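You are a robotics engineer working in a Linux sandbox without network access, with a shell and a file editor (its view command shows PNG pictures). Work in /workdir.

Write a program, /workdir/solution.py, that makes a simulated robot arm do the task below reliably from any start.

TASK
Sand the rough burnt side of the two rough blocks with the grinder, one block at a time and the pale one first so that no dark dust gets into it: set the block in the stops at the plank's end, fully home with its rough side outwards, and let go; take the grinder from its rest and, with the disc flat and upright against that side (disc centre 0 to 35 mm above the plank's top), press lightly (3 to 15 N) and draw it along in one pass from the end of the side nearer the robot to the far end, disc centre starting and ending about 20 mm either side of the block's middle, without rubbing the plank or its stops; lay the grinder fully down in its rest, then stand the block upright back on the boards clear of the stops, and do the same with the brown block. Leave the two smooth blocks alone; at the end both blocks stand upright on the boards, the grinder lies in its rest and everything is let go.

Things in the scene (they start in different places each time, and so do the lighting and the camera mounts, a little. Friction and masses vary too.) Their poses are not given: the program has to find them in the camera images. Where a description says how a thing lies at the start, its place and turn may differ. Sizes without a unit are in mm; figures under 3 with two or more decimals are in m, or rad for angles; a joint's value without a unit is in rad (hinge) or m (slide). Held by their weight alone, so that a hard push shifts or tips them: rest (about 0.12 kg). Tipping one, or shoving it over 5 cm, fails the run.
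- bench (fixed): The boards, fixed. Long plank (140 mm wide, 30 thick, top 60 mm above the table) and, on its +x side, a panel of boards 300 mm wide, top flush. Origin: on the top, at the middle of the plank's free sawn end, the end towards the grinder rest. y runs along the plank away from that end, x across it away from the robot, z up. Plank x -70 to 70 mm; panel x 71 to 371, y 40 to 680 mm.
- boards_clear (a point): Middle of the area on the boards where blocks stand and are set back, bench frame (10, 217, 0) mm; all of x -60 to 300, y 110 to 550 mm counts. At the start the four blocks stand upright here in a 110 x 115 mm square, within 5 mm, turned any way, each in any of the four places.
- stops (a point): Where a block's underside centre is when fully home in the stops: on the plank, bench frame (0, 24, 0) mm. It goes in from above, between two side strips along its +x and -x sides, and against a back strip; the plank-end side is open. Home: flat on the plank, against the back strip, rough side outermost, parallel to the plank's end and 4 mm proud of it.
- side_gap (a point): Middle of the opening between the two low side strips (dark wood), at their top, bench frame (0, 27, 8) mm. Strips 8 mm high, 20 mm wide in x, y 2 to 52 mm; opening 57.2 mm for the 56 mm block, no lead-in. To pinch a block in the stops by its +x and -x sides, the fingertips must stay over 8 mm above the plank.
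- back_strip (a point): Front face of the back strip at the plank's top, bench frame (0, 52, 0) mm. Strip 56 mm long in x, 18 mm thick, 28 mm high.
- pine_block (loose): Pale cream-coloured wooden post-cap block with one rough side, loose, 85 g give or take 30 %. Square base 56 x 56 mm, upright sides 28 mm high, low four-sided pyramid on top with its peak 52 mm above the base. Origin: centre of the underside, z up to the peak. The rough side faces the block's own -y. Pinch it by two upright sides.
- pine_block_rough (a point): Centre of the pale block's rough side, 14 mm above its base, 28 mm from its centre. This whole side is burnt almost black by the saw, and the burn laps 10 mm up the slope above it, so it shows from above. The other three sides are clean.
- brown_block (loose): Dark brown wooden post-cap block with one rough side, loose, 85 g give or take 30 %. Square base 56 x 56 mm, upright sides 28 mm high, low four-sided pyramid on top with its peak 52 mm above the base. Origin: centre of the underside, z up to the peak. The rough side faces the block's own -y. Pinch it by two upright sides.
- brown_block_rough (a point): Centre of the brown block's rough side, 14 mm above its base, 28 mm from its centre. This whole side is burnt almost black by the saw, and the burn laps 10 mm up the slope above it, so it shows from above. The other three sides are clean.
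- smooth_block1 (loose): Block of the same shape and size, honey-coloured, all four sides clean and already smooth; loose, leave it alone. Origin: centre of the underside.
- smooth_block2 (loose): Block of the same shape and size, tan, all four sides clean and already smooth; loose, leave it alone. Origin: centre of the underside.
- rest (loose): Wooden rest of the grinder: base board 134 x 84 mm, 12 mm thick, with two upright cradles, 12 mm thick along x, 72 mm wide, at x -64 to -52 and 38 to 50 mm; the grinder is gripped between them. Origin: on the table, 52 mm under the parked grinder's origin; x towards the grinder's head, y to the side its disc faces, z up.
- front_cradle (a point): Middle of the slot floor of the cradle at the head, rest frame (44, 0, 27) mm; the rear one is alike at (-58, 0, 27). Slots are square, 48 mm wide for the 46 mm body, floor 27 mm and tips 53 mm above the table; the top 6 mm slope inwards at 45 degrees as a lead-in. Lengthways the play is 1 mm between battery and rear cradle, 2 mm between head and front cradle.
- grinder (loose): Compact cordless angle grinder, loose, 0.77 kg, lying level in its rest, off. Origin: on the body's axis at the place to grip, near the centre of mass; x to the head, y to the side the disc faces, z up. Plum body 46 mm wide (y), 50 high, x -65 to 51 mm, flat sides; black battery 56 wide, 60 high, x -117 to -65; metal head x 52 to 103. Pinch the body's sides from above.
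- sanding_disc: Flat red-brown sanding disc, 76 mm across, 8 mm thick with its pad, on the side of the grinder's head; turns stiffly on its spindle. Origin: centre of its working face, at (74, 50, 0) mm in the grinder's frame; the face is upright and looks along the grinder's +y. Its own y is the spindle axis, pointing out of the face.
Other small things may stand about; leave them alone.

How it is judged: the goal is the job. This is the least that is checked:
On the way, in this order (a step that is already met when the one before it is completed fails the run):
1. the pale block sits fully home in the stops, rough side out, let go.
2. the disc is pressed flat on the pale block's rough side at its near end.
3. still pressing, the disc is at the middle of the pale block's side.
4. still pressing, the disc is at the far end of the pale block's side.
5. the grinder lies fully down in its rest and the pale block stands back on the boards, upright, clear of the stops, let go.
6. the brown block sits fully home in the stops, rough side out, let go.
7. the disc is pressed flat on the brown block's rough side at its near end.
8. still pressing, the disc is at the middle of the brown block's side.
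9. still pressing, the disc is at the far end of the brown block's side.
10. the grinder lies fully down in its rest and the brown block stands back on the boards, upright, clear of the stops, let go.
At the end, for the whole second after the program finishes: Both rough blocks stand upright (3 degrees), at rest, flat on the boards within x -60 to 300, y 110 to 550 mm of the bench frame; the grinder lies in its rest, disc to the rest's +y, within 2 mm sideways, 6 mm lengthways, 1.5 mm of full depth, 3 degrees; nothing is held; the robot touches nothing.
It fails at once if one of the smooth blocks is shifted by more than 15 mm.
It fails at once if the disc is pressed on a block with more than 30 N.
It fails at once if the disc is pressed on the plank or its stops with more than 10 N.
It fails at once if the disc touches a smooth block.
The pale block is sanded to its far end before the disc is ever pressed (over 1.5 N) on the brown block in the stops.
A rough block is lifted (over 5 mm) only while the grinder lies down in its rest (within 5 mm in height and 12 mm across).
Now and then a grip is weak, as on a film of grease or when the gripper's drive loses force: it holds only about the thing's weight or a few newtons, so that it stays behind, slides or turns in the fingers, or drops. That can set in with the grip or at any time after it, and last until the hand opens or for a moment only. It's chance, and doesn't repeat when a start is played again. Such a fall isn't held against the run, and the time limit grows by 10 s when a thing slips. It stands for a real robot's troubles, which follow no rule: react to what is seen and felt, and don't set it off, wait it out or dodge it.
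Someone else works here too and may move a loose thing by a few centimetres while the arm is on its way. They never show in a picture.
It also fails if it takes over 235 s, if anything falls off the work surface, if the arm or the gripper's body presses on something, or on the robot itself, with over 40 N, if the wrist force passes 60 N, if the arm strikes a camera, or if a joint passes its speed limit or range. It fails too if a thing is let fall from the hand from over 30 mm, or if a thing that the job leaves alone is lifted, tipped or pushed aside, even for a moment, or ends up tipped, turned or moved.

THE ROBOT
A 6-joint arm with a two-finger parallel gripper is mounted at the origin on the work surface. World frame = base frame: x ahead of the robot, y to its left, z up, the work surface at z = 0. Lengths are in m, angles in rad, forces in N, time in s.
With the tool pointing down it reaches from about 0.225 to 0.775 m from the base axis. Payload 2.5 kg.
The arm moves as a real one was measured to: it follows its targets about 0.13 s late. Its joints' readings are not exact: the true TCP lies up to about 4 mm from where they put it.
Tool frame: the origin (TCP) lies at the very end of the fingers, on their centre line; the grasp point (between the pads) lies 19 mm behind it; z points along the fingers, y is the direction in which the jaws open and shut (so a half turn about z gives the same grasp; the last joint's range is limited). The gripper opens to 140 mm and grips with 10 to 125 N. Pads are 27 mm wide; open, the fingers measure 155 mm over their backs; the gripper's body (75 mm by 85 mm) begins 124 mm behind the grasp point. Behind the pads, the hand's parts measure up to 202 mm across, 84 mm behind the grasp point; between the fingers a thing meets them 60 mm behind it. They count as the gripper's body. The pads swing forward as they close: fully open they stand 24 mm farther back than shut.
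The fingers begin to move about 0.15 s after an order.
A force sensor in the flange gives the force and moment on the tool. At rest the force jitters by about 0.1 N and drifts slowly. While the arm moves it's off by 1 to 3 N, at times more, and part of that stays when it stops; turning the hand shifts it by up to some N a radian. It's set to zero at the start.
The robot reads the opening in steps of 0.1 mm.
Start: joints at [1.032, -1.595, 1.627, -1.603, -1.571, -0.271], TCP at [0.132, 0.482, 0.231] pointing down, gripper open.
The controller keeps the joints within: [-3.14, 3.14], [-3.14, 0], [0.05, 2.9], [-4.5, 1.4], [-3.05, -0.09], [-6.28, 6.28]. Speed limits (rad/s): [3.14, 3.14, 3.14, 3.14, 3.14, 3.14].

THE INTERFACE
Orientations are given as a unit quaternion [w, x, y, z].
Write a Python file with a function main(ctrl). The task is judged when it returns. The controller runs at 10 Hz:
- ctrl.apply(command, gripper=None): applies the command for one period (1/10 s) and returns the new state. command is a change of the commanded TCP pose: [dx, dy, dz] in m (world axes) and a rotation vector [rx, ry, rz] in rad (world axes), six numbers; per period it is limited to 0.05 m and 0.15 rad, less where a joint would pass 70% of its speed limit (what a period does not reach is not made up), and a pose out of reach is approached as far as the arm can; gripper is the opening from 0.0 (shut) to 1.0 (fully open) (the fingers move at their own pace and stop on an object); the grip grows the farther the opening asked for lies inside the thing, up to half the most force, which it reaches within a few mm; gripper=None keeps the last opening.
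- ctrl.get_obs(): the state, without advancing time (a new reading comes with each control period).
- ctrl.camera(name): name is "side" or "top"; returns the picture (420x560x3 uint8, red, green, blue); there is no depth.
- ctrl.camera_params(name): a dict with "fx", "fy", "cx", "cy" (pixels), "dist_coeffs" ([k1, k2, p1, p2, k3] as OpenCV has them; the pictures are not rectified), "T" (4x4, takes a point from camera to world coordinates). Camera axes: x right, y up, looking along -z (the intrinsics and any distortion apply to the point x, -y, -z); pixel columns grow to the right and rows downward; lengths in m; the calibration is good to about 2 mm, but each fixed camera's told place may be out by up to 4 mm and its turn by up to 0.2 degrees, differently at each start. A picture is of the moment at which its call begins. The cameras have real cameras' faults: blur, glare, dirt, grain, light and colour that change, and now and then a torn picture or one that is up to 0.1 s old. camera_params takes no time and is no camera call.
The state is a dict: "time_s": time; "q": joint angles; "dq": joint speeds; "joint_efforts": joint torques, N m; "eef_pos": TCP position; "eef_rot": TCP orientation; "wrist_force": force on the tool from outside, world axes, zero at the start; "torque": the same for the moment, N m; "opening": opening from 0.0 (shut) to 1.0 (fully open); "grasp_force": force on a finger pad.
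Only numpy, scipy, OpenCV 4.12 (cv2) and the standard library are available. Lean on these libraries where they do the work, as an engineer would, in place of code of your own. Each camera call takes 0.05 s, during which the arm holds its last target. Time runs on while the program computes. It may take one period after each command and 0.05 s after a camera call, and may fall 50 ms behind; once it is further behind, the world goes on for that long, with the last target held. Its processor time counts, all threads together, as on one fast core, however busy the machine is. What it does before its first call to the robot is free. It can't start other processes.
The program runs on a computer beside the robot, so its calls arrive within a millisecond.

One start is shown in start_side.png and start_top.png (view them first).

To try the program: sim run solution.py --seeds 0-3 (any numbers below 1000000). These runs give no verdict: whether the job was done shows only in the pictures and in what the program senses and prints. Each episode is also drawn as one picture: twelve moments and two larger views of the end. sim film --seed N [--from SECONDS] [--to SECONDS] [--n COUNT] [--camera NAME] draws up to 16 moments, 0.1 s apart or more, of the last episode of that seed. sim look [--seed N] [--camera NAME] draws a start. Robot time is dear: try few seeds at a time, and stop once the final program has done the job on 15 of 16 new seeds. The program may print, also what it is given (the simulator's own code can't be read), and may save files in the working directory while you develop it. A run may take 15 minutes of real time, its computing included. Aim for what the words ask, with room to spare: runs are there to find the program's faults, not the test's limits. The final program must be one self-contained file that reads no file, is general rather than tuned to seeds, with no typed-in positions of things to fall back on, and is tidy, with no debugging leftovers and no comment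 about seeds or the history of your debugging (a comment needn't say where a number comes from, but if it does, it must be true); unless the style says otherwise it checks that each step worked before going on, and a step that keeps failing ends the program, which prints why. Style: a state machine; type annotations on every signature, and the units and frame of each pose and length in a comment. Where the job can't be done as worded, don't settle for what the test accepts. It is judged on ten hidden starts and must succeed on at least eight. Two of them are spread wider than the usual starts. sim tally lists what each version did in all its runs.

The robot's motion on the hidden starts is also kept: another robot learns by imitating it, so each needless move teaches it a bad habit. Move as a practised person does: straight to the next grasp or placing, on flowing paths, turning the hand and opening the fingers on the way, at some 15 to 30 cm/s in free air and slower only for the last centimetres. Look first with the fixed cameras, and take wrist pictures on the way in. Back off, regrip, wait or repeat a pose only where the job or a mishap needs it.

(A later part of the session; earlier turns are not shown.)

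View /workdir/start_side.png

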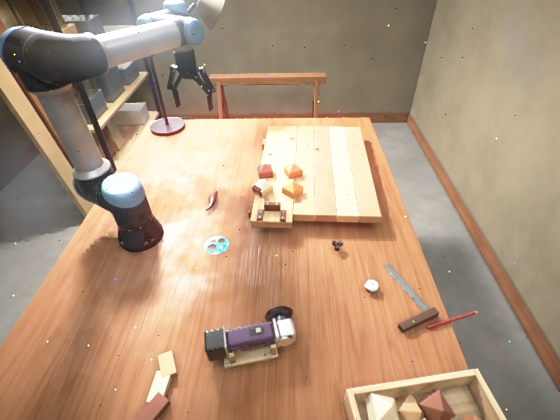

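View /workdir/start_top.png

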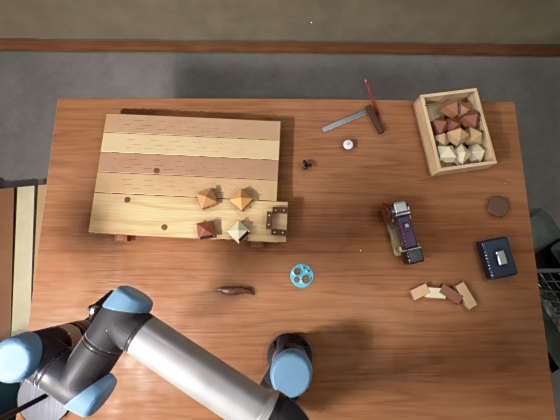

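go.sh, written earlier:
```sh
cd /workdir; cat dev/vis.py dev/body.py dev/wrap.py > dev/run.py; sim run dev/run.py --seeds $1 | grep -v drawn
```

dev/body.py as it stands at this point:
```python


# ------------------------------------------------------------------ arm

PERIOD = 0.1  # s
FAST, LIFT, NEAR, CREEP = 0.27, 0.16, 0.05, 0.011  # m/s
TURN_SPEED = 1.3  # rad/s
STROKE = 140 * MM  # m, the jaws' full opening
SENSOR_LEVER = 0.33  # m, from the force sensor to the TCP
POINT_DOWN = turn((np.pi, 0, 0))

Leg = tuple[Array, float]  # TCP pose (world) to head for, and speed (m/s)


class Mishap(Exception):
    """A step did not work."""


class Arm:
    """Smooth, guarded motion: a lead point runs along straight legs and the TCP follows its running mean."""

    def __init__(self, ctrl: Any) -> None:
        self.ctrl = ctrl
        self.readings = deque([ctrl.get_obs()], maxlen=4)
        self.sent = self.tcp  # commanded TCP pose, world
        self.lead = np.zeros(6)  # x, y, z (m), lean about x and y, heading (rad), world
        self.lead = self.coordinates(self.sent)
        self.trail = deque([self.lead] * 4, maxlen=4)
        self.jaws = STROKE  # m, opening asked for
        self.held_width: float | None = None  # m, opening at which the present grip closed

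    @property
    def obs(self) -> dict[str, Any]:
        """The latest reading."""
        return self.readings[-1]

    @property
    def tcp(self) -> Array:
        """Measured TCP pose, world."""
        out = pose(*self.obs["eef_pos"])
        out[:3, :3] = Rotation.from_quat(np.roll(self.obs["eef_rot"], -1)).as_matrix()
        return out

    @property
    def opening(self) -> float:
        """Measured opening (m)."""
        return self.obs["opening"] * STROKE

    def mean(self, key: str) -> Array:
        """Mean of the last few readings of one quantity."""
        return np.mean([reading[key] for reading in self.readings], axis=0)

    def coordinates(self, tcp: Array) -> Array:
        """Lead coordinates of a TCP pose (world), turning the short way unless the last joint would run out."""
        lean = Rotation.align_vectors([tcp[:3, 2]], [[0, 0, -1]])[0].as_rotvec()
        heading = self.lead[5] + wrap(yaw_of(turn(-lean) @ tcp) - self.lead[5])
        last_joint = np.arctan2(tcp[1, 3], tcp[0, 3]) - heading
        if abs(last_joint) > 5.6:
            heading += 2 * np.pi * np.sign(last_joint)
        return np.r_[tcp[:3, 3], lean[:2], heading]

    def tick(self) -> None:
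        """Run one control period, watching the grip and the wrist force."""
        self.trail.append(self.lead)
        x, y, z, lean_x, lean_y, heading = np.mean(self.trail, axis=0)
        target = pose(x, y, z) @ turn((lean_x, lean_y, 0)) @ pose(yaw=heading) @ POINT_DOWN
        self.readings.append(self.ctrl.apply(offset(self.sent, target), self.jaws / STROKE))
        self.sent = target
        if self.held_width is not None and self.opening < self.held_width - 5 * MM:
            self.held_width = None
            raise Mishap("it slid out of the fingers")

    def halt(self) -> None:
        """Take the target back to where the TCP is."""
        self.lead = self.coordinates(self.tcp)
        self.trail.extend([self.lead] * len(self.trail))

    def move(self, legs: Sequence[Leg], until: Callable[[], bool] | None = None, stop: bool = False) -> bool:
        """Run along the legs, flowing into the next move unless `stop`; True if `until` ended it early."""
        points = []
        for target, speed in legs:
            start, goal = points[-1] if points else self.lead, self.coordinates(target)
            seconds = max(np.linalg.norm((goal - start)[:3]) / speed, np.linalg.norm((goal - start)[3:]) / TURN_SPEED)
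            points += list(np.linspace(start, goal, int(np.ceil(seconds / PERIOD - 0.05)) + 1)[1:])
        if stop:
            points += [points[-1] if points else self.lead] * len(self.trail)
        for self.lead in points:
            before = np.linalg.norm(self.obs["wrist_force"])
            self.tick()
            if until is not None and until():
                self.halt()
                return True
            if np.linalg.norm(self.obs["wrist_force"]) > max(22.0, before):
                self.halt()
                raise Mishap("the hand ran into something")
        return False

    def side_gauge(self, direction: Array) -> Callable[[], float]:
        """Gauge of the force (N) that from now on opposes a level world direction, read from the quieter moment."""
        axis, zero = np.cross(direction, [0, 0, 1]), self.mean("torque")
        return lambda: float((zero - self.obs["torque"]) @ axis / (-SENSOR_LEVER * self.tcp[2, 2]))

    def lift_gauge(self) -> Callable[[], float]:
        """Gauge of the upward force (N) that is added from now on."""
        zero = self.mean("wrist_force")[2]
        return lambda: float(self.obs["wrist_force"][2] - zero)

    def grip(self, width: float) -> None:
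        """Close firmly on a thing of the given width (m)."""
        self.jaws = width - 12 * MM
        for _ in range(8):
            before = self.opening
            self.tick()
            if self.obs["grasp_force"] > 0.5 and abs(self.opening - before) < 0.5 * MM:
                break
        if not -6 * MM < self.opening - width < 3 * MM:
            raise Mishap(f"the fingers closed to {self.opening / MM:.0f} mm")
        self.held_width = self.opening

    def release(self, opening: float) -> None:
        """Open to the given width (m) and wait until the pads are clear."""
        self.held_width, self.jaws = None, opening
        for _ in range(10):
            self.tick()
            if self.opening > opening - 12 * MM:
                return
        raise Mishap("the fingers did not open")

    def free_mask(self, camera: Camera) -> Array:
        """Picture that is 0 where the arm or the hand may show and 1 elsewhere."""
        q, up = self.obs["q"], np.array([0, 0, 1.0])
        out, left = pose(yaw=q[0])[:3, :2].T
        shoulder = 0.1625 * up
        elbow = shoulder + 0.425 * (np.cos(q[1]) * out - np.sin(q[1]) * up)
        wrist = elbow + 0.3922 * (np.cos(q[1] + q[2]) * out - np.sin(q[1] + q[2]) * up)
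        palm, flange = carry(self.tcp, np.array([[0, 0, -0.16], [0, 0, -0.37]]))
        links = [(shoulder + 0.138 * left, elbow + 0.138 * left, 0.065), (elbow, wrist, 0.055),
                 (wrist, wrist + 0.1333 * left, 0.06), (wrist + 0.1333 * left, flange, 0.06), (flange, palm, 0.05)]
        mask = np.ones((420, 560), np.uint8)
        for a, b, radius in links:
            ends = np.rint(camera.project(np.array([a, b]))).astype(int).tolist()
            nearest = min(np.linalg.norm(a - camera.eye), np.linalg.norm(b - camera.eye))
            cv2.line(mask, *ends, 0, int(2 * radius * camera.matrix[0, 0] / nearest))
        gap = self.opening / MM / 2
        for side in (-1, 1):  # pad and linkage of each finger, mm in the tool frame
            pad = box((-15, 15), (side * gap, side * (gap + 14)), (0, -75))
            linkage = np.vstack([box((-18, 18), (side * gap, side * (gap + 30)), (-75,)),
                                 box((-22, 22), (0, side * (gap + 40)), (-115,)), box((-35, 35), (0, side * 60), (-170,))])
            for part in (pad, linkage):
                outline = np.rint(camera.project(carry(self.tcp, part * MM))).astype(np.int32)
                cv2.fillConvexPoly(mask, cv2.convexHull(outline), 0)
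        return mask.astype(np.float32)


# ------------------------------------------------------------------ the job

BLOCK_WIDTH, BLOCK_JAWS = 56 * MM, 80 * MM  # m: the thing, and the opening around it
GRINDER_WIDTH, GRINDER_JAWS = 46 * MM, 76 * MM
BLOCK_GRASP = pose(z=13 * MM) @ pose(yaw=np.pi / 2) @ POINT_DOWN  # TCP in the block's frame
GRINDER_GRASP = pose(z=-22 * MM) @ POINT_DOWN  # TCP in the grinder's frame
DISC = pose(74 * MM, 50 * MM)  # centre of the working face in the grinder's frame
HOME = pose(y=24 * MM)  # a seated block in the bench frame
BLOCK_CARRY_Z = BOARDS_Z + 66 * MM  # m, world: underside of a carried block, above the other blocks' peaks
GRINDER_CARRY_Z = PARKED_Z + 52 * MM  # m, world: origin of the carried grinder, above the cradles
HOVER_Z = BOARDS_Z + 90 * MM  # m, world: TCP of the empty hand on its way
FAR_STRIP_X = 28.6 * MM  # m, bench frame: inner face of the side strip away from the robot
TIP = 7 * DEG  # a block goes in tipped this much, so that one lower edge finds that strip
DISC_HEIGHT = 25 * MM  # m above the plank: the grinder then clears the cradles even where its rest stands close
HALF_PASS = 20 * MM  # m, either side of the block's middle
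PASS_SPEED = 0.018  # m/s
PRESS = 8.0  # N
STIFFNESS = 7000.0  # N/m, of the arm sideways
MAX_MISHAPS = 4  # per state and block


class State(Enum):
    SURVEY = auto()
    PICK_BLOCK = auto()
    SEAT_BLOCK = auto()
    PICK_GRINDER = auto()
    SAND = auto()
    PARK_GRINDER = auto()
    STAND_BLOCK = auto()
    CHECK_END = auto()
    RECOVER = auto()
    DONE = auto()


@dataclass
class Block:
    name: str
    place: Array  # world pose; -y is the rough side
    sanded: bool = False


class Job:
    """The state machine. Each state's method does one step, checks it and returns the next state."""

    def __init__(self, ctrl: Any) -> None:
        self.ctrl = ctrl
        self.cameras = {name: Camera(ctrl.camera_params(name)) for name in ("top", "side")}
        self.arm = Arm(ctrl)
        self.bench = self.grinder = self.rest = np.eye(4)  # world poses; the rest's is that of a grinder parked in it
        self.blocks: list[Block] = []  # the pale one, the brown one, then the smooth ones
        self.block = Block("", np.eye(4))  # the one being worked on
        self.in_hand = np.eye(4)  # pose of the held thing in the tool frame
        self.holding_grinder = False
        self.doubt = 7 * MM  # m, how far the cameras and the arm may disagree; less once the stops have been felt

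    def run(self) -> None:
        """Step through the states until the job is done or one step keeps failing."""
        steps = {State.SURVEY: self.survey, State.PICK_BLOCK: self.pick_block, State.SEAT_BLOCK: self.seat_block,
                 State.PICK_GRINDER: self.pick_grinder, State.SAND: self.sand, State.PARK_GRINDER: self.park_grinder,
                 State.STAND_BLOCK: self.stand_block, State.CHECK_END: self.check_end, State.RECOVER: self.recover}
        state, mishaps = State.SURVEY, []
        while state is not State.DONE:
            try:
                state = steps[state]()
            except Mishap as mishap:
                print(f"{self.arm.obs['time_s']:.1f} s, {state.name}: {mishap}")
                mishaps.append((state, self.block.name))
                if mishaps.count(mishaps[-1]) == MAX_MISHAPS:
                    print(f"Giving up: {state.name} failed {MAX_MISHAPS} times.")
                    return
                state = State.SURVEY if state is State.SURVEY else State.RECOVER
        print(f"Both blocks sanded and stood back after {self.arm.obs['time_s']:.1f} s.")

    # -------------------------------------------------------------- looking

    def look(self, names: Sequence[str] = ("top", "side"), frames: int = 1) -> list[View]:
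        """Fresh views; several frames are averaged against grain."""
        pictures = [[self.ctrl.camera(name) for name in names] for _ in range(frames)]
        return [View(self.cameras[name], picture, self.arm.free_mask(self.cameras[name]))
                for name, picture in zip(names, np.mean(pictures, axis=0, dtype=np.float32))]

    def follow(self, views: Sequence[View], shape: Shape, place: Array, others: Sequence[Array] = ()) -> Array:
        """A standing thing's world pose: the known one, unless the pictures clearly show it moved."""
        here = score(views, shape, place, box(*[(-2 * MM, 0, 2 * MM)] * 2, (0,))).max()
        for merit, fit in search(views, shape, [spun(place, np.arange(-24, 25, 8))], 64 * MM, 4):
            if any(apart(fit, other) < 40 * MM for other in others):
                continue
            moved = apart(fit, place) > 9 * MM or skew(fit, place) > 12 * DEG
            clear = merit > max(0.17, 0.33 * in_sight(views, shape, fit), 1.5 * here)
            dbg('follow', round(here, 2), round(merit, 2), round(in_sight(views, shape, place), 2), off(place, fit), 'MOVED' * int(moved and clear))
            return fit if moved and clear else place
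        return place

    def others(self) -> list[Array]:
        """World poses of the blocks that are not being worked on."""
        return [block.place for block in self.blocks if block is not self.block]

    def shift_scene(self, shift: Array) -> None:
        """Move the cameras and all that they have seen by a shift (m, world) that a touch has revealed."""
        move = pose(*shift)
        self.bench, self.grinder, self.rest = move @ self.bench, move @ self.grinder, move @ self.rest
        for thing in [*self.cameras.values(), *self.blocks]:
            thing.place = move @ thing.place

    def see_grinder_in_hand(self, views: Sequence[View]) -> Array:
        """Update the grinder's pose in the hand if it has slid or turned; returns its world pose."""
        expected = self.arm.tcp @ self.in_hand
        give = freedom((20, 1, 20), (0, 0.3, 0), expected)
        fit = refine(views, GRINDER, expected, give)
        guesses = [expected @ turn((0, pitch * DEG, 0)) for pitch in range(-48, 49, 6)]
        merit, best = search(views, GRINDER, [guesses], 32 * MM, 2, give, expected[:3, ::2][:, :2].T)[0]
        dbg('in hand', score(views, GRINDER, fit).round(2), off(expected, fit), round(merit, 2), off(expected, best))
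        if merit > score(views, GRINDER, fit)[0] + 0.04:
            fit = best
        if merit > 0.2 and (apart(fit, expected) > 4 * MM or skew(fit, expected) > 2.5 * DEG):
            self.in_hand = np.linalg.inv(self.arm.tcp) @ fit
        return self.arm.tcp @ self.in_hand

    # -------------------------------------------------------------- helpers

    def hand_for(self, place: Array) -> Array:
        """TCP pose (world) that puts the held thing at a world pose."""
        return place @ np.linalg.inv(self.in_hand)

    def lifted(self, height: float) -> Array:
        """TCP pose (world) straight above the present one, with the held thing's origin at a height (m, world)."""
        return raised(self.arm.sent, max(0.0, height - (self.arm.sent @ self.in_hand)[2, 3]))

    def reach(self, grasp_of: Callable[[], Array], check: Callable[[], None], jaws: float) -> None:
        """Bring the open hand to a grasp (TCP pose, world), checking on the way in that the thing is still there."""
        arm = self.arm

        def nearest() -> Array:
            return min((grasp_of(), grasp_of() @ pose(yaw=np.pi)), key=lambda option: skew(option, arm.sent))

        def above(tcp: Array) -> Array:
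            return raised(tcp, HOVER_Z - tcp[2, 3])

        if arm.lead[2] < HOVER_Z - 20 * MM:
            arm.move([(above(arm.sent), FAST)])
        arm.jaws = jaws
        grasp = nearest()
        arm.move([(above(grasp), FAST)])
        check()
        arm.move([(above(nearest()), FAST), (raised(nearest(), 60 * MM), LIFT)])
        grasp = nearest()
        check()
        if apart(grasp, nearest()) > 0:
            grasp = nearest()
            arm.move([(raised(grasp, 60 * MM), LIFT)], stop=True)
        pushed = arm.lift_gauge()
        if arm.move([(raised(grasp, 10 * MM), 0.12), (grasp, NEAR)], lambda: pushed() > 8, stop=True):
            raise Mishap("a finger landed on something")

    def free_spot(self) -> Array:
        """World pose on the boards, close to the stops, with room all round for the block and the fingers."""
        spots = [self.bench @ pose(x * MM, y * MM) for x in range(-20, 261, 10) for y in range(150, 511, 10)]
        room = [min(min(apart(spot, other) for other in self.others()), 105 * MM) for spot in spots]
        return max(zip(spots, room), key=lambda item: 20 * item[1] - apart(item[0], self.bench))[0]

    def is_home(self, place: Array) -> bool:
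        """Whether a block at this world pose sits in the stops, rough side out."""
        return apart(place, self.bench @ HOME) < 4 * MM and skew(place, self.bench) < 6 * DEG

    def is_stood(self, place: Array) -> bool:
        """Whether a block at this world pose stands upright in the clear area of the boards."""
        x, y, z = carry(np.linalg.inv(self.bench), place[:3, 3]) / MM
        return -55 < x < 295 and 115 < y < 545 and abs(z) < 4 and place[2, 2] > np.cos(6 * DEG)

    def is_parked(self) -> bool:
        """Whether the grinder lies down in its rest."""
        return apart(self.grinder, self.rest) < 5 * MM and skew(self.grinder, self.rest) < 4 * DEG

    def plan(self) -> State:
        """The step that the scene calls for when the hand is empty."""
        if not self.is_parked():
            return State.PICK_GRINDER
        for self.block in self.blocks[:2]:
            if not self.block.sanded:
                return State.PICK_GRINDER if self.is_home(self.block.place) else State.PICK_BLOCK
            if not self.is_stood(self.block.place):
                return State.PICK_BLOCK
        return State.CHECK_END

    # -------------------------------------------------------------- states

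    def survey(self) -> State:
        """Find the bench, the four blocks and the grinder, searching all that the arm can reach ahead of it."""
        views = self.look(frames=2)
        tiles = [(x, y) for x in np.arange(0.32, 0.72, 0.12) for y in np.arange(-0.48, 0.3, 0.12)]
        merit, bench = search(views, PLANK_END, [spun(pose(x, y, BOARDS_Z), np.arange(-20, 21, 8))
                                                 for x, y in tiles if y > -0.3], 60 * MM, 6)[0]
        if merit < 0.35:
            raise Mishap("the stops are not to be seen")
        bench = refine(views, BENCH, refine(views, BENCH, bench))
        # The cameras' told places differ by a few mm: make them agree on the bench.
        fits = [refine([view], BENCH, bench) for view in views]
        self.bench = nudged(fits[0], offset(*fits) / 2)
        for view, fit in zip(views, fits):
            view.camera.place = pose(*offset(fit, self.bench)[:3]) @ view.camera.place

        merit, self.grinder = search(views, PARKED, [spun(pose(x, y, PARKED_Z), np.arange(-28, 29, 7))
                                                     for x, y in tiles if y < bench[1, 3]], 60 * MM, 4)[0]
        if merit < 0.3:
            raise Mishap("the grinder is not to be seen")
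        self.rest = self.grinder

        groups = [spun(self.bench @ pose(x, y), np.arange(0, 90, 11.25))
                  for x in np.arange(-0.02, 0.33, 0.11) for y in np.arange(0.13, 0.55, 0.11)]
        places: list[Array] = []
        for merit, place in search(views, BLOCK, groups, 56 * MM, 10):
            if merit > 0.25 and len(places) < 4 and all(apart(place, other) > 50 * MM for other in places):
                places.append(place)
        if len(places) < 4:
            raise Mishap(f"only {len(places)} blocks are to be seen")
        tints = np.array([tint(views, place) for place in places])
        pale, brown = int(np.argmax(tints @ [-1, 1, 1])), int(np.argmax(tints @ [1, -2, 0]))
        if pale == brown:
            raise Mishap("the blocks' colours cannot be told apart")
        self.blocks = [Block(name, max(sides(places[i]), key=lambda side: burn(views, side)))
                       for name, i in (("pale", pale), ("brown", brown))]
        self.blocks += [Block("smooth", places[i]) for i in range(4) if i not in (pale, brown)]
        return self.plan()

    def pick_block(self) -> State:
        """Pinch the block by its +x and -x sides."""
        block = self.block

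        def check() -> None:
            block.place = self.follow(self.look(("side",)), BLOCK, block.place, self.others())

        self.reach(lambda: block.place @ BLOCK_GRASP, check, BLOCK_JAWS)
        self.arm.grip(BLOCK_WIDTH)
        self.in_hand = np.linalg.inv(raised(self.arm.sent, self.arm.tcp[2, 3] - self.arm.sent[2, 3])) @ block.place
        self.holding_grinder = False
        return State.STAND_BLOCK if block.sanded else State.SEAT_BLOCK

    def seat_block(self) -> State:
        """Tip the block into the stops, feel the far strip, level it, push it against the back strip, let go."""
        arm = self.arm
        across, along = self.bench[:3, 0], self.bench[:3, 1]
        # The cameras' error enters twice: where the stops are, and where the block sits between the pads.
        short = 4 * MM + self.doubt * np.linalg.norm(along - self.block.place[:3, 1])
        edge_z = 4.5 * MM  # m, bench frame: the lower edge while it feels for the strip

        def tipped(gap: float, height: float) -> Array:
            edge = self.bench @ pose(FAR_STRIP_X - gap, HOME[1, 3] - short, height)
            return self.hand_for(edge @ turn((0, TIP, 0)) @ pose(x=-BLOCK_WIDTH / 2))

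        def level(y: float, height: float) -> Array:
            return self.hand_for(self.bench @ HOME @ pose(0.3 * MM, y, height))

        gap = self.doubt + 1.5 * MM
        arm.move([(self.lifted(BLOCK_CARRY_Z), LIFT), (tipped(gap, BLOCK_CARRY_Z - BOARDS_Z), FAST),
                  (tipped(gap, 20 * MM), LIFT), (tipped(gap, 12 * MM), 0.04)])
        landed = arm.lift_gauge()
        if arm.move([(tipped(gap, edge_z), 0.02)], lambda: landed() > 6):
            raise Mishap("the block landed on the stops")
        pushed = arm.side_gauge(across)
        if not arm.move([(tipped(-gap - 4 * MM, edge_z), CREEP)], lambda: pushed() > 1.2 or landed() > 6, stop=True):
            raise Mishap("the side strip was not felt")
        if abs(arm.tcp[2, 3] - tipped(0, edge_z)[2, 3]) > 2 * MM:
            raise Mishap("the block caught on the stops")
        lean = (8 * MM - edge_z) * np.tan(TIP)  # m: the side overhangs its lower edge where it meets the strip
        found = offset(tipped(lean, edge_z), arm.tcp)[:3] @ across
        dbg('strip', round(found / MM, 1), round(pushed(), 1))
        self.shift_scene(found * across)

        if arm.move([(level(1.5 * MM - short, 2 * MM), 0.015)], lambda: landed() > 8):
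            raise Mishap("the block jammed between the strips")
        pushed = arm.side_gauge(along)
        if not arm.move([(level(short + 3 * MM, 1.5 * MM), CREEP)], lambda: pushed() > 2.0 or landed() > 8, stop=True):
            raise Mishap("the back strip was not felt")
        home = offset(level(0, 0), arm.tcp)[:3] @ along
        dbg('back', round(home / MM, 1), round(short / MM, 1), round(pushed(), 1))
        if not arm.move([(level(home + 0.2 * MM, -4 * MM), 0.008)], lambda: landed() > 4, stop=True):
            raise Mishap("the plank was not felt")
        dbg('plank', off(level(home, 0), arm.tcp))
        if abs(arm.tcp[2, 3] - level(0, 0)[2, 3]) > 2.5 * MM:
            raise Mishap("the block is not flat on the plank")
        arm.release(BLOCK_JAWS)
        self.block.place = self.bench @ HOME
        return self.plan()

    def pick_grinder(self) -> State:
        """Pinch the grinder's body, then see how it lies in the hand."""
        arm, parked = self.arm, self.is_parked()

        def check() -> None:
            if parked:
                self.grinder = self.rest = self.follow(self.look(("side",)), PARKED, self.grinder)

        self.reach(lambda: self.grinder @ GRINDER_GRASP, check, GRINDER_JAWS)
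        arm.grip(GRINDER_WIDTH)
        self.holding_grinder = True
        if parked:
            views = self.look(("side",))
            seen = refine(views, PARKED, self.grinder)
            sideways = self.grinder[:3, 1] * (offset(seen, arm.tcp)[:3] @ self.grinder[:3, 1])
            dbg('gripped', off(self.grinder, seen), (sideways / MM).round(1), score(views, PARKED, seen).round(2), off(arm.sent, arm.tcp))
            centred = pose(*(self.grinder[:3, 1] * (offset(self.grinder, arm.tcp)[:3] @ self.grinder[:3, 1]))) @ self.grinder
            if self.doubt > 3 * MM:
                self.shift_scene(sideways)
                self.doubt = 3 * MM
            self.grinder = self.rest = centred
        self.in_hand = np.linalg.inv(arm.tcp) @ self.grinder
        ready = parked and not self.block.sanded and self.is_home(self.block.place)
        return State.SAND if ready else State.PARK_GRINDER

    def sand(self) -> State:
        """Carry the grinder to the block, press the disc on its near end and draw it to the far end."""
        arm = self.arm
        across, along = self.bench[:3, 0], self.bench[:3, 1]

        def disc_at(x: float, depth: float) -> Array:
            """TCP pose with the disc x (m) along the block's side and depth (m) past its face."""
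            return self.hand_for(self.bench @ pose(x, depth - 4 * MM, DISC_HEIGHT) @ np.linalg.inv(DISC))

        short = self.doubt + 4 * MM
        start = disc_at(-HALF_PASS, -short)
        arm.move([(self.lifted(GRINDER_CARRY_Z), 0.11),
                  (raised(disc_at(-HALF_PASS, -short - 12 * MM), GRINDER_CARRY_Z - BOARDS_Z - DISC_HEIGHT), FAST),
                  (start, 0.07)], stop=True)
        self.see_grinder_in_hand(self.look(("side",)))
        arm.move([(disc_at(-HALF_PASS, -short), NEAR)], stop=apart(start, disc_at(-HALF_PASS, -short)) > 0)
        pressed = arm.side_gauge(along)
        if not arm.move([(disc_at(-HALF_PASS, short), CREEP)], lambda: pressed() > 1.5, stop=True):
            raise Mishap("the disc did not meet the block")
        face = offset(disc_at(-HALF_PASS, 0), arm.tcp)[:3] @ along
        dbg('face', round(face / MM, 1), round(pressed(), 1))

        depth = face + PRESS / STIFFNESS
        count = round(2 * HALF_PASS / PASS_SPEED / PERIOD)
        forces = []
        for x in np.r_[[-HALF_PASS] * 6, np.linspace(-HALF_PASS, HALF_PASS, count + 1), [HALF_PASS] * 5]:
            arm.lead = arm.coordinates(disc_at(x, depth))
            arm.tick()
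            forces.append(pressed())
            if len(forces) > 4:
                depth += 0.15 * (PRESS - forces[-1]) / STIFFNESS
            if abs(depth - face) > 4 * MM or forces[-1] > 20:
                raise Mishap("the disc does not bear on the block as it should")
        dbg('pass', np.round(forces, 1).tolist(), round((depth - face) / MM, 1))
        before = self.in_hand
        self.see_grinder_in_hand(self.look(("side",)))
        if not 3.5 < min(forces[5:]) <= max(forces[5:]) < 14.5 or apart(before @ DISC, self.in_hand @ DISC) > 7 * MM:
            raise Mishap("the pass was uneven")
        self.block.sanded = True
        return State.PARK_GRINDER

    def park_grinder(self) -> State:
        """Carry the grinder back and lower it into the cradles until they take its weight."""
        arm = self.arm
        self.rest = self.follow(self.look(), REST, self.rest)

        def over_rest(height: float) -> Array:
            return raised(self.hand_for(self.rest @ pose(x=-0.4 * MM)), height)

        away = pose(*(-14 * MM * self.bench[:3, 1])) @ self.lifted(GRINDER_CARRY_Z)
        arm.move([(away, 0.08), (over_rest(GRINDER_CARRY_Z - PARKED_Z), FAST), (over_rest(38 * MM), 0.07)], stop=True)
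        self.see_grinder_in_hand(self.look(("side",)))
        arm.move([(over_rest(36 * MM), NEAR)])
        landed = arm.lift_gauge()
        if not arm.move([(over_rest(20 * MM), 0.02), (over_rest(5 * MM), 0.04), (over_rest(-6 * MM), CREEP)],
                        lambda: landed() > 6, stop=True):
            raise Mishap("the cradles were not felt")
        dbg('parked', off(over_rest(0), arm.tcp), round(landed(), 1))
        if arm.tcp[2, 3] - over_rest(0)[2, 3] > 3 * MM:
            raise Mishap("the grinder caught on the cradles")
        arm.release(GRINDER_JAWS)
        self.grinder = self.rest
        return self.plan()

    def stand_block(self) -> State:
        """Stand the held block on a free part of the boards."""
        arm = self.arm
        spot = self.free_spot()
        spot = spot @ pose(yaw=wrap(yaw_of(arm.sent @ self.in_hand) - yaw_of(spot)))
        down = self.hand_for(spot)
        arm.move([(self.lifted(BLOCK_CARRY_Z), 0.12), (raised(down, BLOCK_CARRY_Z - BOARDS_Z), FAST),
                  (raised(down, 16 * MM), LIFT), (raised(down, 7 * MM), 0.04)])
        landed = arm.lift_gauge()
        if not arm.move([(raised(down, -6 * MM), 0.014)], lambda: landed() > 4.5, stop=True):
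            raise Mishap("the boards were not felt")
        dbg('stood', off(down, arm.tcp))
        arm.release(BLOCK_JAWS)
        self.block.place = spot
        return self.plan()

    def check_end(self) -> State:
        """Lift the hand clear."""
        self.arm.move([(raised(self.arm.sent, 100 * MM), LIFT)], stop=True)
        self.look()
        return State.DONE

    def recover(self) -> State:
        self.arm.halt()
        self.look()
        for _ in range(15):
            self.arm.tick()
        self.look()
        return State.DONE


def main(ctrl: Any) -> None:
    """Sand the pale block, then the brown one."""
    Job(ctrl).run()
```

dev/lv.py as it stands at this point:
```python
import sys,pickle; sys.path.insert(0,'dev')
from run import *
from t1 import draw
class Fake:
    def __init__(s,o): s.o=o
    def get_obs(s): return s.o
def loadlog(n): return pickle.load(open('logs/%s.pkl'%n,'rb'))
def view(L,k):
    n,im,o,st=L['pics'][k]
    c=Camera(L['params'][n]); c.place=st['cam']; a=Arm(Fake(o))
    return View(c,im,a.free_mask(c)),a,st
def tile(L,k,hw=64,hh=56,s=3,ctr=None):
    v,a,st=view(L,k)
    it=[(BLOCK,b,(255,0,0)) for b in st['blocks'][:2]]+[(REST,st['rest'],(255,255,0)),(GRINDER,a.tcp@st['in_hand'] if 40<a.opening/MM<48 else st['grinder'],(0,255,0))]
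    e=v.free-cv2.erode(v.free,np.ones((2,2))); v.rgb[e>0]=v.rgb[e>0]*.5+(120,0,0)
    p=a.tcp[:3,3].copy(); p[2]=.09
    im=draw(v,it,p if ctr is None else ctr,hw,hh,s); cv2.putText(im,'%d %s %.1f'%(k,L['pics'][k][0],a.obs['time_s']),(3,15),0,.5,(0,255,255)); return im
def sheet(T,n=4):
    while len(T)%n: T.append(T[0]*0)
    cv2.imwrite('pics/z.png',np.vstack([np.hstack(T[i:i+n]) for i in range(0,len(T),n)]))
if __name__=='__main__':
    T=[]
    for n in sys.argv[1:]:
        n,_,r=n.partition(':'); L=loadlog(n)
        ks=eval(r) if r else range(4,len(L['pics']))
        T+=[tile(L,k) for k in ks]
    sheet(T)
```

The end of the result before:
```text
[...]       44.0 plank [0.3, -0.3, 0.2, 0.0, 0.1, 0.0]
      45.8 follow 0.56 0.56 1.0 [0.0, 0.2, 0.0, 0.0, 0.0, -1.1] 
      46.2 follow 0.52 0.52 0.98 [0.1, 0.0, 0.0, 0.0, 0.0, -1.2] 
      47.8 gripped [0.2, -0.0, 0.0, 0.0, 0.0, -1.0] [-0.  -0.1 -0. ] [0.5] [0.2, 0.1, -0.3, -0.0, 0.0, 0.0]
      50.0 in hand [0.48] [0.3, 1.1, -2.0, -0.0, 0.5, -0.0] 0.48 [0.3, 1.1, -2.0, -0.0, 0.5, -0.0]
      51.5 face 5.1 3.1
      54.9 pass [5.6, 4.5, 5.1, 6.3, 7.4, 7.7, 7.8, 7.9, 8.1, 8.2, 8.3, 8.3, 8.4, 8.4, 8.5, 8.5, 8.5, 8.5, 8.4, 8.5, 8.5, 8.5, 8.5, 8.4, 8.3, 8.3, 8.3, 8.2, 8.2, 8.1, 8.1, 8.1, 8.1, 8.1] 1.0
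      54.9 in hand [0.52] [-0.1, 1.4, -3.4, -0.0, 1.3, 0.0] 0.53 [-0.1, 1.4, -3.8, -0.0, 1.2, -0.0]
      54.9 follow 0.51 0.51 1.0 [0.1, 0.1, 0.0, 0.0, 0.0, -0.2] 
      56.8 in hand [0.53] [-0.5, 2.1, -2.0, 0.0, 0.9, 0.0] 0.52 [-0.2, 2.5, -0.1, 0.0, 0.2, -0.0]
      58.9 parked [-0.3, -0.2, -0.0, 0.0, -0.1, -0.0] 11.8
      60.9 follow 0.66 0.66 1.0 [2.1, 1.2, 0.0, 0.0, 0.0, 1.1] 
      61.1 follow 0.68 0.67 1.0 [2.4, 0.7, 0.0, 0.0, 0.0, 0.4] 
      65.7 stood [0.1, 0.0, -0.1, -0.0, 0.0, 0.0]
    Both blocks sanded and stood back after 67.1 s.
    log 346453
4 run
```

```bash
cd /workdir; cat > dev/t5.py <<'E'
from lv import *
T=[]
L=loadlog('052598')
for k in (0,1,2,3):
    L['pics'][k]=L['pics'][k][:3]+(dict(L['pics'][4][3],cam=Camera(L['params'][L['pics'][k][0]]).place),)
st=L['pics'][4][3]
L['pics'][1][3]['cam']=st['cam']
for k in (0,1): T.append(tile(L,k,32,28,6,st['blocks'][0][:3,3]+[0,0,.02]))
T.append(tile(L,4,32,28,6,st['blocks'][0][:3,3]+[0,0,.02])); T.append(tile(L,7,32,28,6))
L=loadlog('346453')
T+=[tile(L,k) for k in (7,8,9,10,11,12,13,15)]
sheet(T)
for o,c,g in L['obs']:
    if 16<o['time_s']<17.6: print(round(o['time_s'],2),(o['eef_pos']*1e3).round(1),o['wrist_force'].round(1),o['torque'].round(2),round(o['opening']*140,1),round(o['grasp_force']))
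E
python3 dev/t5.py
```

View /workdir/pics/z.png

```text
16.07 [ 463.1 -280.6   41.3] [-1.1 -2.2 -2.4] [-0.03 -0.01 -0.03] 76.0 0
16.17 [ 463.1 -280.5   35.6] [-0.1 -1.8 -0.6] [-0.02 -0.   -0.02] 76.0 0
16.27 [ 463.1 -280.5   32.3] [-0.2 -1.4  0.3] [-0.02 -0.01  0.  ] 76.0 0
16.37 [ 463.1 -280.5   30.6] [-0.2 -2.3 -0.4] [-0.03 -0.02 -0.01] 76.0 0
16.47 [ 463.1 -280.6   30.1] [-0.3 -2.2 -0.2] [-0.03 -0.02 -0.02] 76.0 0
16.57 [ 463.1 -280.6   30. ] [-0.1 -2.  -0.3] [-0.04 -0.03 -0.01] 66.1 0
16.67 [ 463.4 -280.5   30.3] [ 3.6 -4.  -2.2] [-0.39 -1.26  0.04] 44.8 63
16.77 [ 463.4 -280.6   30.3] [-0.1 -1.5  2.9] [ 0.45 -0.11 -0.08] 44.8 64
16.92 [ 463.2 -280.4   30.4] [-0.  -2.1 -6.3] [-0.16 -0.22 -0.02] 44.8 63
17.02 [ 462.6 -280.1   31.8] [ 0.3 -1.6 -9. ] [-0.03  0.07  0.  ] 44.8 63
17.12 [ 462.6 -280.    36.3] [ 0.7 -1.7 -8.9] [-0.04  0.03  0.  ] 44.8 63
17.22 [ 462.6 -280.1   43.4] [ 0.7 -1.5 -9. ] [-0.05  0.03 -0.01] 44.8 63
17.32 [ 462.7 -280.2   52.8] [ -0.2  -2.5 -10. ] [-0.05  0.05 -0.04] 44.8 63
17.42 [ 462.5 -279.5   62.8] [ 0.3 -4.  -9.1] [-0.28 -0.04 -0.01] 44.8 63
17.52 [ 460.4 -274.7   71.1] [ 0.7 -2.8 -9.8] [-0.33 -0.07 -0.01] 44.8 63
```

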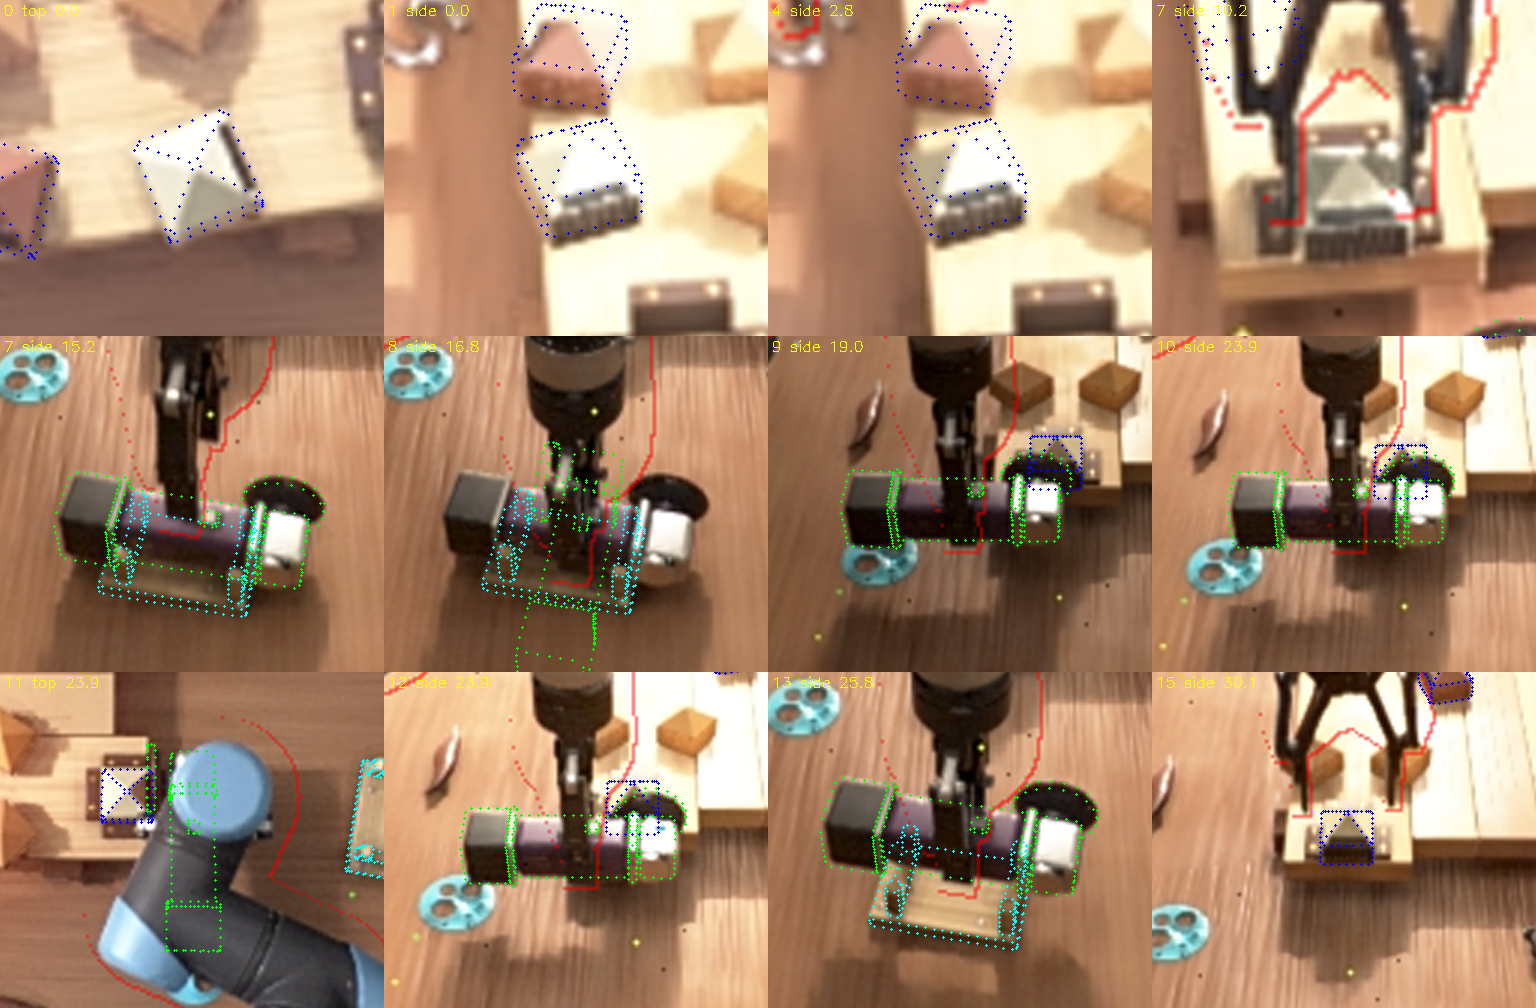

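```bash
cd /workdir; python3 - <<'E'
s=open('dev/body.py').read()
s=s.replace("short = 4 * MM + self.doubt","short = 5 * MM + self.doubt")
s=s.replace("[(level(short + 3 * MM, 1.5 * MM), CREEP)]","[(level(short + 12 * MM, 1.5 * MM), 0.015)]")
s=s.replace("freedom((20, 1, 20)","freedom((20, 0, 20)")
s=s.replace("(apart(fit, expected) > 4 * MM or skew(fit, expected) > 2.5 * DEG)","(abs(slide[0]) > 2.5 * MM or abs(slide[2]) > 7 * MM or skew(fit, expected) > 2.5 * DEG)")
s=s.replace("        if merit > 0.2 and (abs","        slide = carry(np.linalg.inv(expected), fit[:3, 3])\n        if merit > 0.2 and (abs")
s=s.replace("[(disc_at(-HALF_PASS, short), CREEP)]","[(disc_at(-HALF_PASS, 11 * MM), CREEP)]")
s=s.replace('''            return min((grasp_of(), grasp_of() @ pose(yaw=np.pi)), key=lambda option: skew(option, arm.sent))''','''            return min((grasp_of(), grasp_of() @ pose(yaw=np.pi)), key=arm.effort)''')
s=s.replace('''    def tick(self)''','''    def effort(self, tcp: Array) -> float:
        """Cost (rad) of turning the hand to a TCP pose (world), with a bias against winding up the last joint."""
        heading = self.coordinates(tcp)[5]
        return abs(heading - self.lead[5]) + max(0.0, abs(np.arctan2(tcp[1, 3], tcp[0, 3]) - heading) - 2.4) * 2

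    def tick(self)''')
open('dev/body.py','w').write(s)
E
cat > dev/ev.py <<'E'
import sys,pickle,numpy as np
L=pickle.load(open('logs/%s.pkl'%sys.argv[1],'rb')); a,b=map(float,sys.argv[2:4])
for o,c,g in L['obs']:
    if a<=o['time_s']<=b: print(round(o['time_s'],2),(o['eef_pos']*1e3).round(1),'F',o['wrist_force'].round(1),'M',o['torque'].round(2),'op',round(o['opening']*140,1),round(g*140),'gf',round(o['grasp_force'],1),'q6',o['q'][5].round(2))
E
sh dev/go.sh 4-11 > dev/out.txt; grep -v -E "follow.*\] $|plank|stood|printed|pass" dev/out.txt
```

```text
seed 4: ran (64.44 s, 0.64 s of it while the program computed)
  peaks (forces smoothed over 0.04 s; joint_speed as a share of its limit): {'wrist_N': 13.01, 'joint_speed': 0.47}
      8.5 strip 6.4 5.6
      9.4 back -2.8 5.7 6.3
      14.1 gripped [1.2, -1.1, 0.0, 0.0, 0.0, -1.1] [0.1 0.9 0. ] [0.38] [0.2, 0.2, -0.3, -0.0, 0.0, 0.0]
      16.6 in hand [0.43] [0.4, 0.0, 0.5, -0.0, 0.4, -0.0] 0.43 [0.4, 0.0, 0.5, -0.0, 0.4, -0.0]
      17.8 face 2.9 2.4
      21.2 in hand [0.4] [-0.3, 0.0, -0.5, -0.0, 1.0, -0.0] 0.4 [-0.3, 0.0, -0.5, -0.0, 1.0, -0.0]
      23.4 in hand [0.44] [0.9, -0.0, 0.0, -0.0, 1.7, 0.0] 0.43 [0.4, -0.0, 0.6, 0.0, 3.3, -0.0]
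      25.4 parked [-0.2, -0.2, -0.1, 0.0, -0.0, 0.0] 10.2
      37.9 strip -0.0 6.2
      38.8 back -2.3 6.4 7.8
      43.5 gripped [1.0, -0.2, 0.0, 0.0, 0.0, -1.3] [0.  0.1 0. ] [0.37] [0.2, 0.1, -0.3, -0.0, 0.0, 0.0]
      46.0 in hand [0.45] [0.0, -0.0, -0.0, 0.0, 0.7, 0.0] 0.45 [0.0, -0.0, -0.0, 0.0, 0.7, 0.0]
      47.2 face 2.9 2.6
      50.6 in hand [0.4] [-0.3, -0.0, -0.5, 0.0, 1.0, 0.0] 0.4 [-0.3, -0.0, -0.5, 0.0, 1.0, 0.0]
      52.8 in hand [0.45] [0.6, -0.0, 1.9, -0.0, 1.8, -0.0] 0.43 [0.2, 0.0, 2.9, 0.0, 3.0, -0.0]
      54.8 parked [-0.2, -0.3, -0.0, 0.0, -0.0, -0.0] 10.4
    log 117191
seed 5: ran (43.86 s, 0.66 s of it while the program computed)
  peaks (forces smoothed over 0.04 s; joint_speed as a share of its limit): {'wrist_N': 17.13, 'joint_speed': 0.48}
      8.6 strip 4.2 6.8
      9.6 back -2.6 8.6 4.4
      14.2 gripped [1.1, -0.4, 0.0, 0.0, 0.0, -0.2] [-0. -0. -0.] [0.46] [0.2, 0.4, -0.4, -0.1, 0.0, 0.0]
      16.5 in hand [0.44] [1.0, 0.0, 0.1, -0.0, 0.4, -0.0] 0.45 [1.4, -0.0, 2.1, 0.0, 0.2, 0.0]
      17.6 face 0.5 5.5
      21.0 in hand [0.49] [0.9, 0.0, 0.8, 0.0, 1.0, -0.0] 0.49 [0.9, 0.0, 0.8, 0.0, 1.0, -0.0]
      23.0 in hand [0.44] [1.0, -0.0, 2.1, 0.0, 1.5, -0.0] 0.46 [0.5, 0.0, 4.1, 0.0, 3.2, 0.0]
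      25.1 parked [-0.2, -0.2, -0.0, 0.0, -0.0, 0.0] 11.0
      39.9 strip 0.1 5.2
      40.6 back -9.9 11.0 2.6
    log 944080
seed 6: ran (63.59 s, 0.59 s of it while the program computed)
  peaks (forces smoothed over 0.04 s; joint_speed as a share of its limit): {'wrist_N': 30.84, 'joint_speed': 0.5}
      8.7 strip 3.2 6.0
      10.6 back 2.9 16.0 6.4
      14.9 gripped [-0.3, -0.2, 0.0, 0.0, 0.0, 0.5] [0.  0.1 0. ] [0.45] [0.2, 0.1, -0.3, -0.0, 0.0, -0.0]
      16.6 in hand [0.49] [0.7, 0.0, 0.8, -0.0, -0.5, -0.0] 0.49 [0.7, 0.0, 0.8, -0.0, -0.5, -0.0]
      17.7 face 0.4 4.7
      21.1 in hand [0.56] [-0.2, 0.0, -0.1, 0.0, 0.2, 0.0] 0.56 [-0.2, 0.0, -0.1, 0.0, 0.2, 0.0]
      22.5 in hand [0.47] [0.4, 0.0, 2.8, -0.0, -0.6, 0.0] 0.47 [0.5, -0.0, 4.6, 0.0, -1.1, -0.0]
      24.6 parked [-0.4, -0.2, -0.0, 0.0, -0.1, -0.0] 13.5
      38.3 strip 0.1 5.5
      40.1 back 4.6 11.0 10.0
      44.6 gripped [-0.5, -0.1, 0.0, 0.0, 0.0, 0.5] [0. 0. 0.] [0.45] [0.2, 0.1, -0.2, -0.0, 0.0, -0.0]
      46.3 in hand [0.44] [0.0, -0.0, 0.4, -0.0, 1.1, 0.0] 0.44 [0.0, -0.0, 0.4, -0.0, 1.1, 0.0]
      47.5 face 1.6 4.2
      50.9 in hand [0.52] [-0.6, 0.0, -0.9, -0.0, 1.4, -0.0] 0.52 [-0.6, 0.0, -0.9, -0.0, 1.4, -0.0]
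      52.3 in hand [0.48] [0.2, 0.0, 1.2, -0.0, -0.4, 0.0] 0.48 [0.2, 0.0, 1.2, -0.0, -0.4, 0.0]
      54.2 parked [-0.1, -0.1, -2.5, 0.0, -0.0, -0.0] 12.9
    log 749179
seed 7: ran (65.55 s, 0.65 s of it while the program computed)
  peaks (forces smoothed over 0.04 s; joint_speed as a share of its limit): {'wrist_N': 23.57, 'joint_speed': 0.43}
      7.8 strip 5.1 7.2
      9.2 back 1.2 10.1 8.6
      13.8 gripped [-0.6, -0.2, 0.0, 0.0, 0.0, 0.3] [ 0. -0. -0.] [0.48] [0.1, 0.2, -0.2, -0.0, 0.0, -0.0]
      16.1 in hand [0.39] [-0.6, 0.0, -0.1, 0.0, -0.1, 0.0] 0.39 [-0.6, 0.0, -0.1, 0.0, -0.1, 0.0]
      17.4 face 2.8 2.2
      20.8 in hand [0.38] [-0.6, -0.0, -0.3, 0.0, 0.1, 0.0] 0.38 [-0.6, -0.0, -0.3, 0.0, 0.1, 0.0]
      22.8 in hand [0.47] [-0.2, 0.0, 2.0, 0.0, 0.3, -0.0] 0.47 [-0.2, 0.0, 2.0, 0.0, 0.3, -0.0]
      24.9 parked [-0.3, -0.3, -0.0, 0.1, -0.0, 0.0] 12.3
      38.5 strip -0.0 5.7
      40.1 back 3.0 10.0 6.4
      44.8 gripped [-0.6, -0.0, 0.0, 0.0, 0.0, 0.3] [ 0.  -0.2 -0. ] [0.5] [-0.2, -0.2, -0.3, 0.0, -0.0, -0.0]
      47.1 in hand [0.37] [-0.7, -0.0, 0.4, 0.0, 0.1, 0.0] 0.37 [-0.7, -0.0, 0.4, 0.0, 0.1, 0.0]
      48.4 face 2.8 2.0
      51.8 in hand [0.37] [-0.7, -0.0, -0.2, 0.0, 0.1, -0.0] 0.37 [-0.7, -0.0, -0.2, 0.0, 0.1, -0.0]
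      53.8 in hand [0.51] [-0.2, -0.0, 1.8, 0.0, 0.6, 0.0] 0.51 [-0.2, -0.0, 1.8, 0.0, 0.6, 0.0]
      55.9 parked [0.3, 0.3, 0.0, -0.1, 0.0, 0.0] 10.4
    log 782508
seed 8: ran (65.37 s, 0.87 s of it while the program computed)
  peaks (forces smoothed over 0.04 s; joint_speed as a share of its limit): {'wrist_N': 18.11, 'joint_speed': 0.54}
      8.8 strip 3.6 3.0
      10.7 back 2.6 15.2 2.6
      15.2 gripped [0.5, -1.5, 0.0, 0.0, 0.0, -0.5] [0.1 1.5 0. ] [0.5] [0.2, 0.1, -0.3, -0.0, 0.0, -0.0]
      17.5 in hand [0.45] [1.1, -0.0, -0.3, -0.0, 0.5, -0.0] 0.45 [1.1, -0.0, -0.3, -0.0, 0.5, -0.0]
      18.9 face 4.5 6.5
      22.3 in hand [0.44] [0.3, -0.0, -0.7, 0.0, 0.9, -0.0] 0.44 [0.3, -0.0, -0.7, 0.0, 0.9, -0.0]
      24.3 in hand [0.53] [0.4, -0.0, 0.5, -0.0, 0.7, -0.0] 0.53 [0.4, -0.0, 0.5, -0.0, 0.7, -0.0]
      26.4 parked [-0.3, -0.2, 0.0, 0.0, -0.0, -0.0] 10.5
      39.2 strip -0.2 7.7
      40.2 back 0.3 5.4 5.2
      44.6 gripped [0.4, -0.1, 0.0, 0.0, 0.0, -0.7] [-0. -0. -0.] [0.47] [0.2, 0.1, -0.2, -0.0, 0.0, -0.0]
      46.8 in hand [0.42] [0.9, -0.0, 0.6, -0.0, 0.5, -0.0] 0.42 [0.9, -0.0, 0.6, -0.0, 0.5, -0.0]
      48.3 face 4.5 6.7
      51.7 in hand [0.43] [0.0, -0.0, -0.7, 0.0, 0.9, -0.0] 0.43 [0.0, -0.0, -0.7, 0.0, 0.9, -0.0]
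      53.6 in hand [0.53] [-0.0, -0.0, 0.7, 0.0, 1.0, -0.0] 0.53 [-0.0, -0.0, 0.7, 0.0, 1.0, -0.0]
      55.7 parked [-0.1, -0.2, -0.1, 0.0, -0.0, -0.0] 11.8
    log 148459
seed 9: ran (63.19 s, 0.59 s of it while the program computed)
  peaks (forces smoothed over 0.04 s; joint_speed as a share of its limit): {'wrist_N': 35.12, 'joint_speed': 0.5}
      9.4 strip 2.6 2.2
      11.4 back 0.7 18.4 6.8
      15.7 gripped [0.3, 0.2, 0.0, 0.0, 0.0, -0.4] [ 0.2 -0.7 -0. ] [0.47] [-0.3, -0.5, -0.6, 0.1, -0.0, 0.0]
      17.4 in hand [0.49] [1.0, 0.0, 2.0, 0.0, 2.0, 0.0] 0.49 [1.0, 0.0, 2.0, 0.0, 2.0, 0.0]
      18.5 face 0.4 6.6
      21.9 in hand [0.55] [0.4, 0.0, 0.3, 0.0, 1.3, -0.0] 0.55 [0.4, 0.0, 0.3, 0.0, 1.3, -0.0]
      23.2 in hand [0.48] [0.3, 0.0, 1.3, 0.0, 1.0, 0.0] 0.48 [0.3, 0.0, 1.3, 0.0, 1.0, 0.0]
      25.3 parked [0.2, 0.3, -0.0, -0.0, 0.0, 0.0] 12.0
      38.7 strip 0.1 6.4
      39.7 back -1.6 5.9 6.9
      44.0 gripped [0.1, 0.8, 0.0, 0.0, 0.0, -0.4] [ 0.2 -0.9 -0. ] [0.46] [0.2, 0.1, -0.3, -0.0, 0.0, 0.0]
      45.7 in hand [0.48] [0.7, -0.0, 2.4, 0.0, 1.0, -0.0] 0.48 [0.7, -0.0, 2.4, 0.0, 1.0, -0.0]
      46.8 face 0.4 6.7
      50.2 in hand [0.55] [0.2, 0.0, 0.5, -0.0, 0.9, -0.0] 0.55 [0.2, 0.0, 0.5, -0.0, 0.9, -0.0]
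      51.5 in hand [0.48] [0.0, 0.0, 2.1, -0.0, 0.3, -0.0] 0.48 [0.0, 0.0, 2.1, -0.0, 0.3, -0.0]
      53.6 parked [-0.2, -0.3, -0.0, 0.0, -0.0, 0.0] 11.7
    log 858726
seed 10: ran (68.7 s, 0.7 s of it while the program computed)
  peaks (forces smoothed over 0.04 s; joint_speed as a share of its limit): {'wrist_N': 15.26, 'joint_speed': 0.49}
      9.6 strip 4.3 6.5
      11.5 back -0.7 18.4 5.4
      18.2 gripped [0.6, -0.6, 0.0, 0.0, 0.0, 0.5] [ 0.  -0.1 -0. ] [0.43] [0.3, 0.7, -0.8, -0.1, 0.1, 0.0]
      20.6 in hand [0.44] [0.8, -0.0, 2.0, -0.0, -1.1, -0.0] 0.44 [0.8, -0.0, 2.0, -0.0, -1.1, -0.0]
      21.4 face -2.8 5.1
      24.8 in hand [0.47] [0.5, 0.0, 1.0, -0.0, -0.7, -0.0] 0.47 [0.5, 0.0, 1.0, -0.0, -0.7, -0.0]
      26.9 in hand [0.44] [1.0, -0.0, 1.8, -0.0, 0.5, -0.0] 0.44 [1.1, -0.0, 2.3, 0.0, 0.4, -0.0]
      29.0 parked [-0.2, -0.3, -0.1, 0.0, -0.0, -0.0] 13.2
      42.3 strip -0.2 8.3
      43.3 back -1.9 8.1 3.7
      48.0 gripped [0.4, 0.7, 0.0, 0.0, 0.0, 0.2] [ 0.1 -1.  -0. ] [0.42] [0.2, 0.2, -0.4, -0.0, 0.0, 0.0]
      50.5 in hand [0.43] [0.8, -0.0, 1.7, 0.0, -1.3, -0.0] 0.43 [0.8, -0.0, 1.7, 0.0, -1.3, -0.0]
      51.1 face -3.5 2.9
      54.5 in hand [0.47] [0.2, -0.0, 0.9, 0.0, -1.2, 0.0] 0.47 [0.2, -0.0, 0.9, 0.0, -1.2, 0.0]
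      56.6 in hand [0.45] [1.1, 0.0, 1.8, -0.0, -0.1, 0.0] 0.45 [1.2, -0.0, 2.4, -0.0, -0.2, 0.0]
      58.7 parked [-0.2, -0.3, 0.0, 0.1, -0.0, 0.0] 11.5
    log 614262
seed 11: ran (10.72 s, 0.72 s of it while the program computed)
  peaks (forces smoothed over 0.04 s; joint_speed as a share of its limit): {'wrist_N': 13.25, 'joint_speed': 0.29}
      7.5 strip -6.6 2.1
    7.7 s, SEAT_BLOCK: the block jammed between the strips
    log 753980
8 run
```

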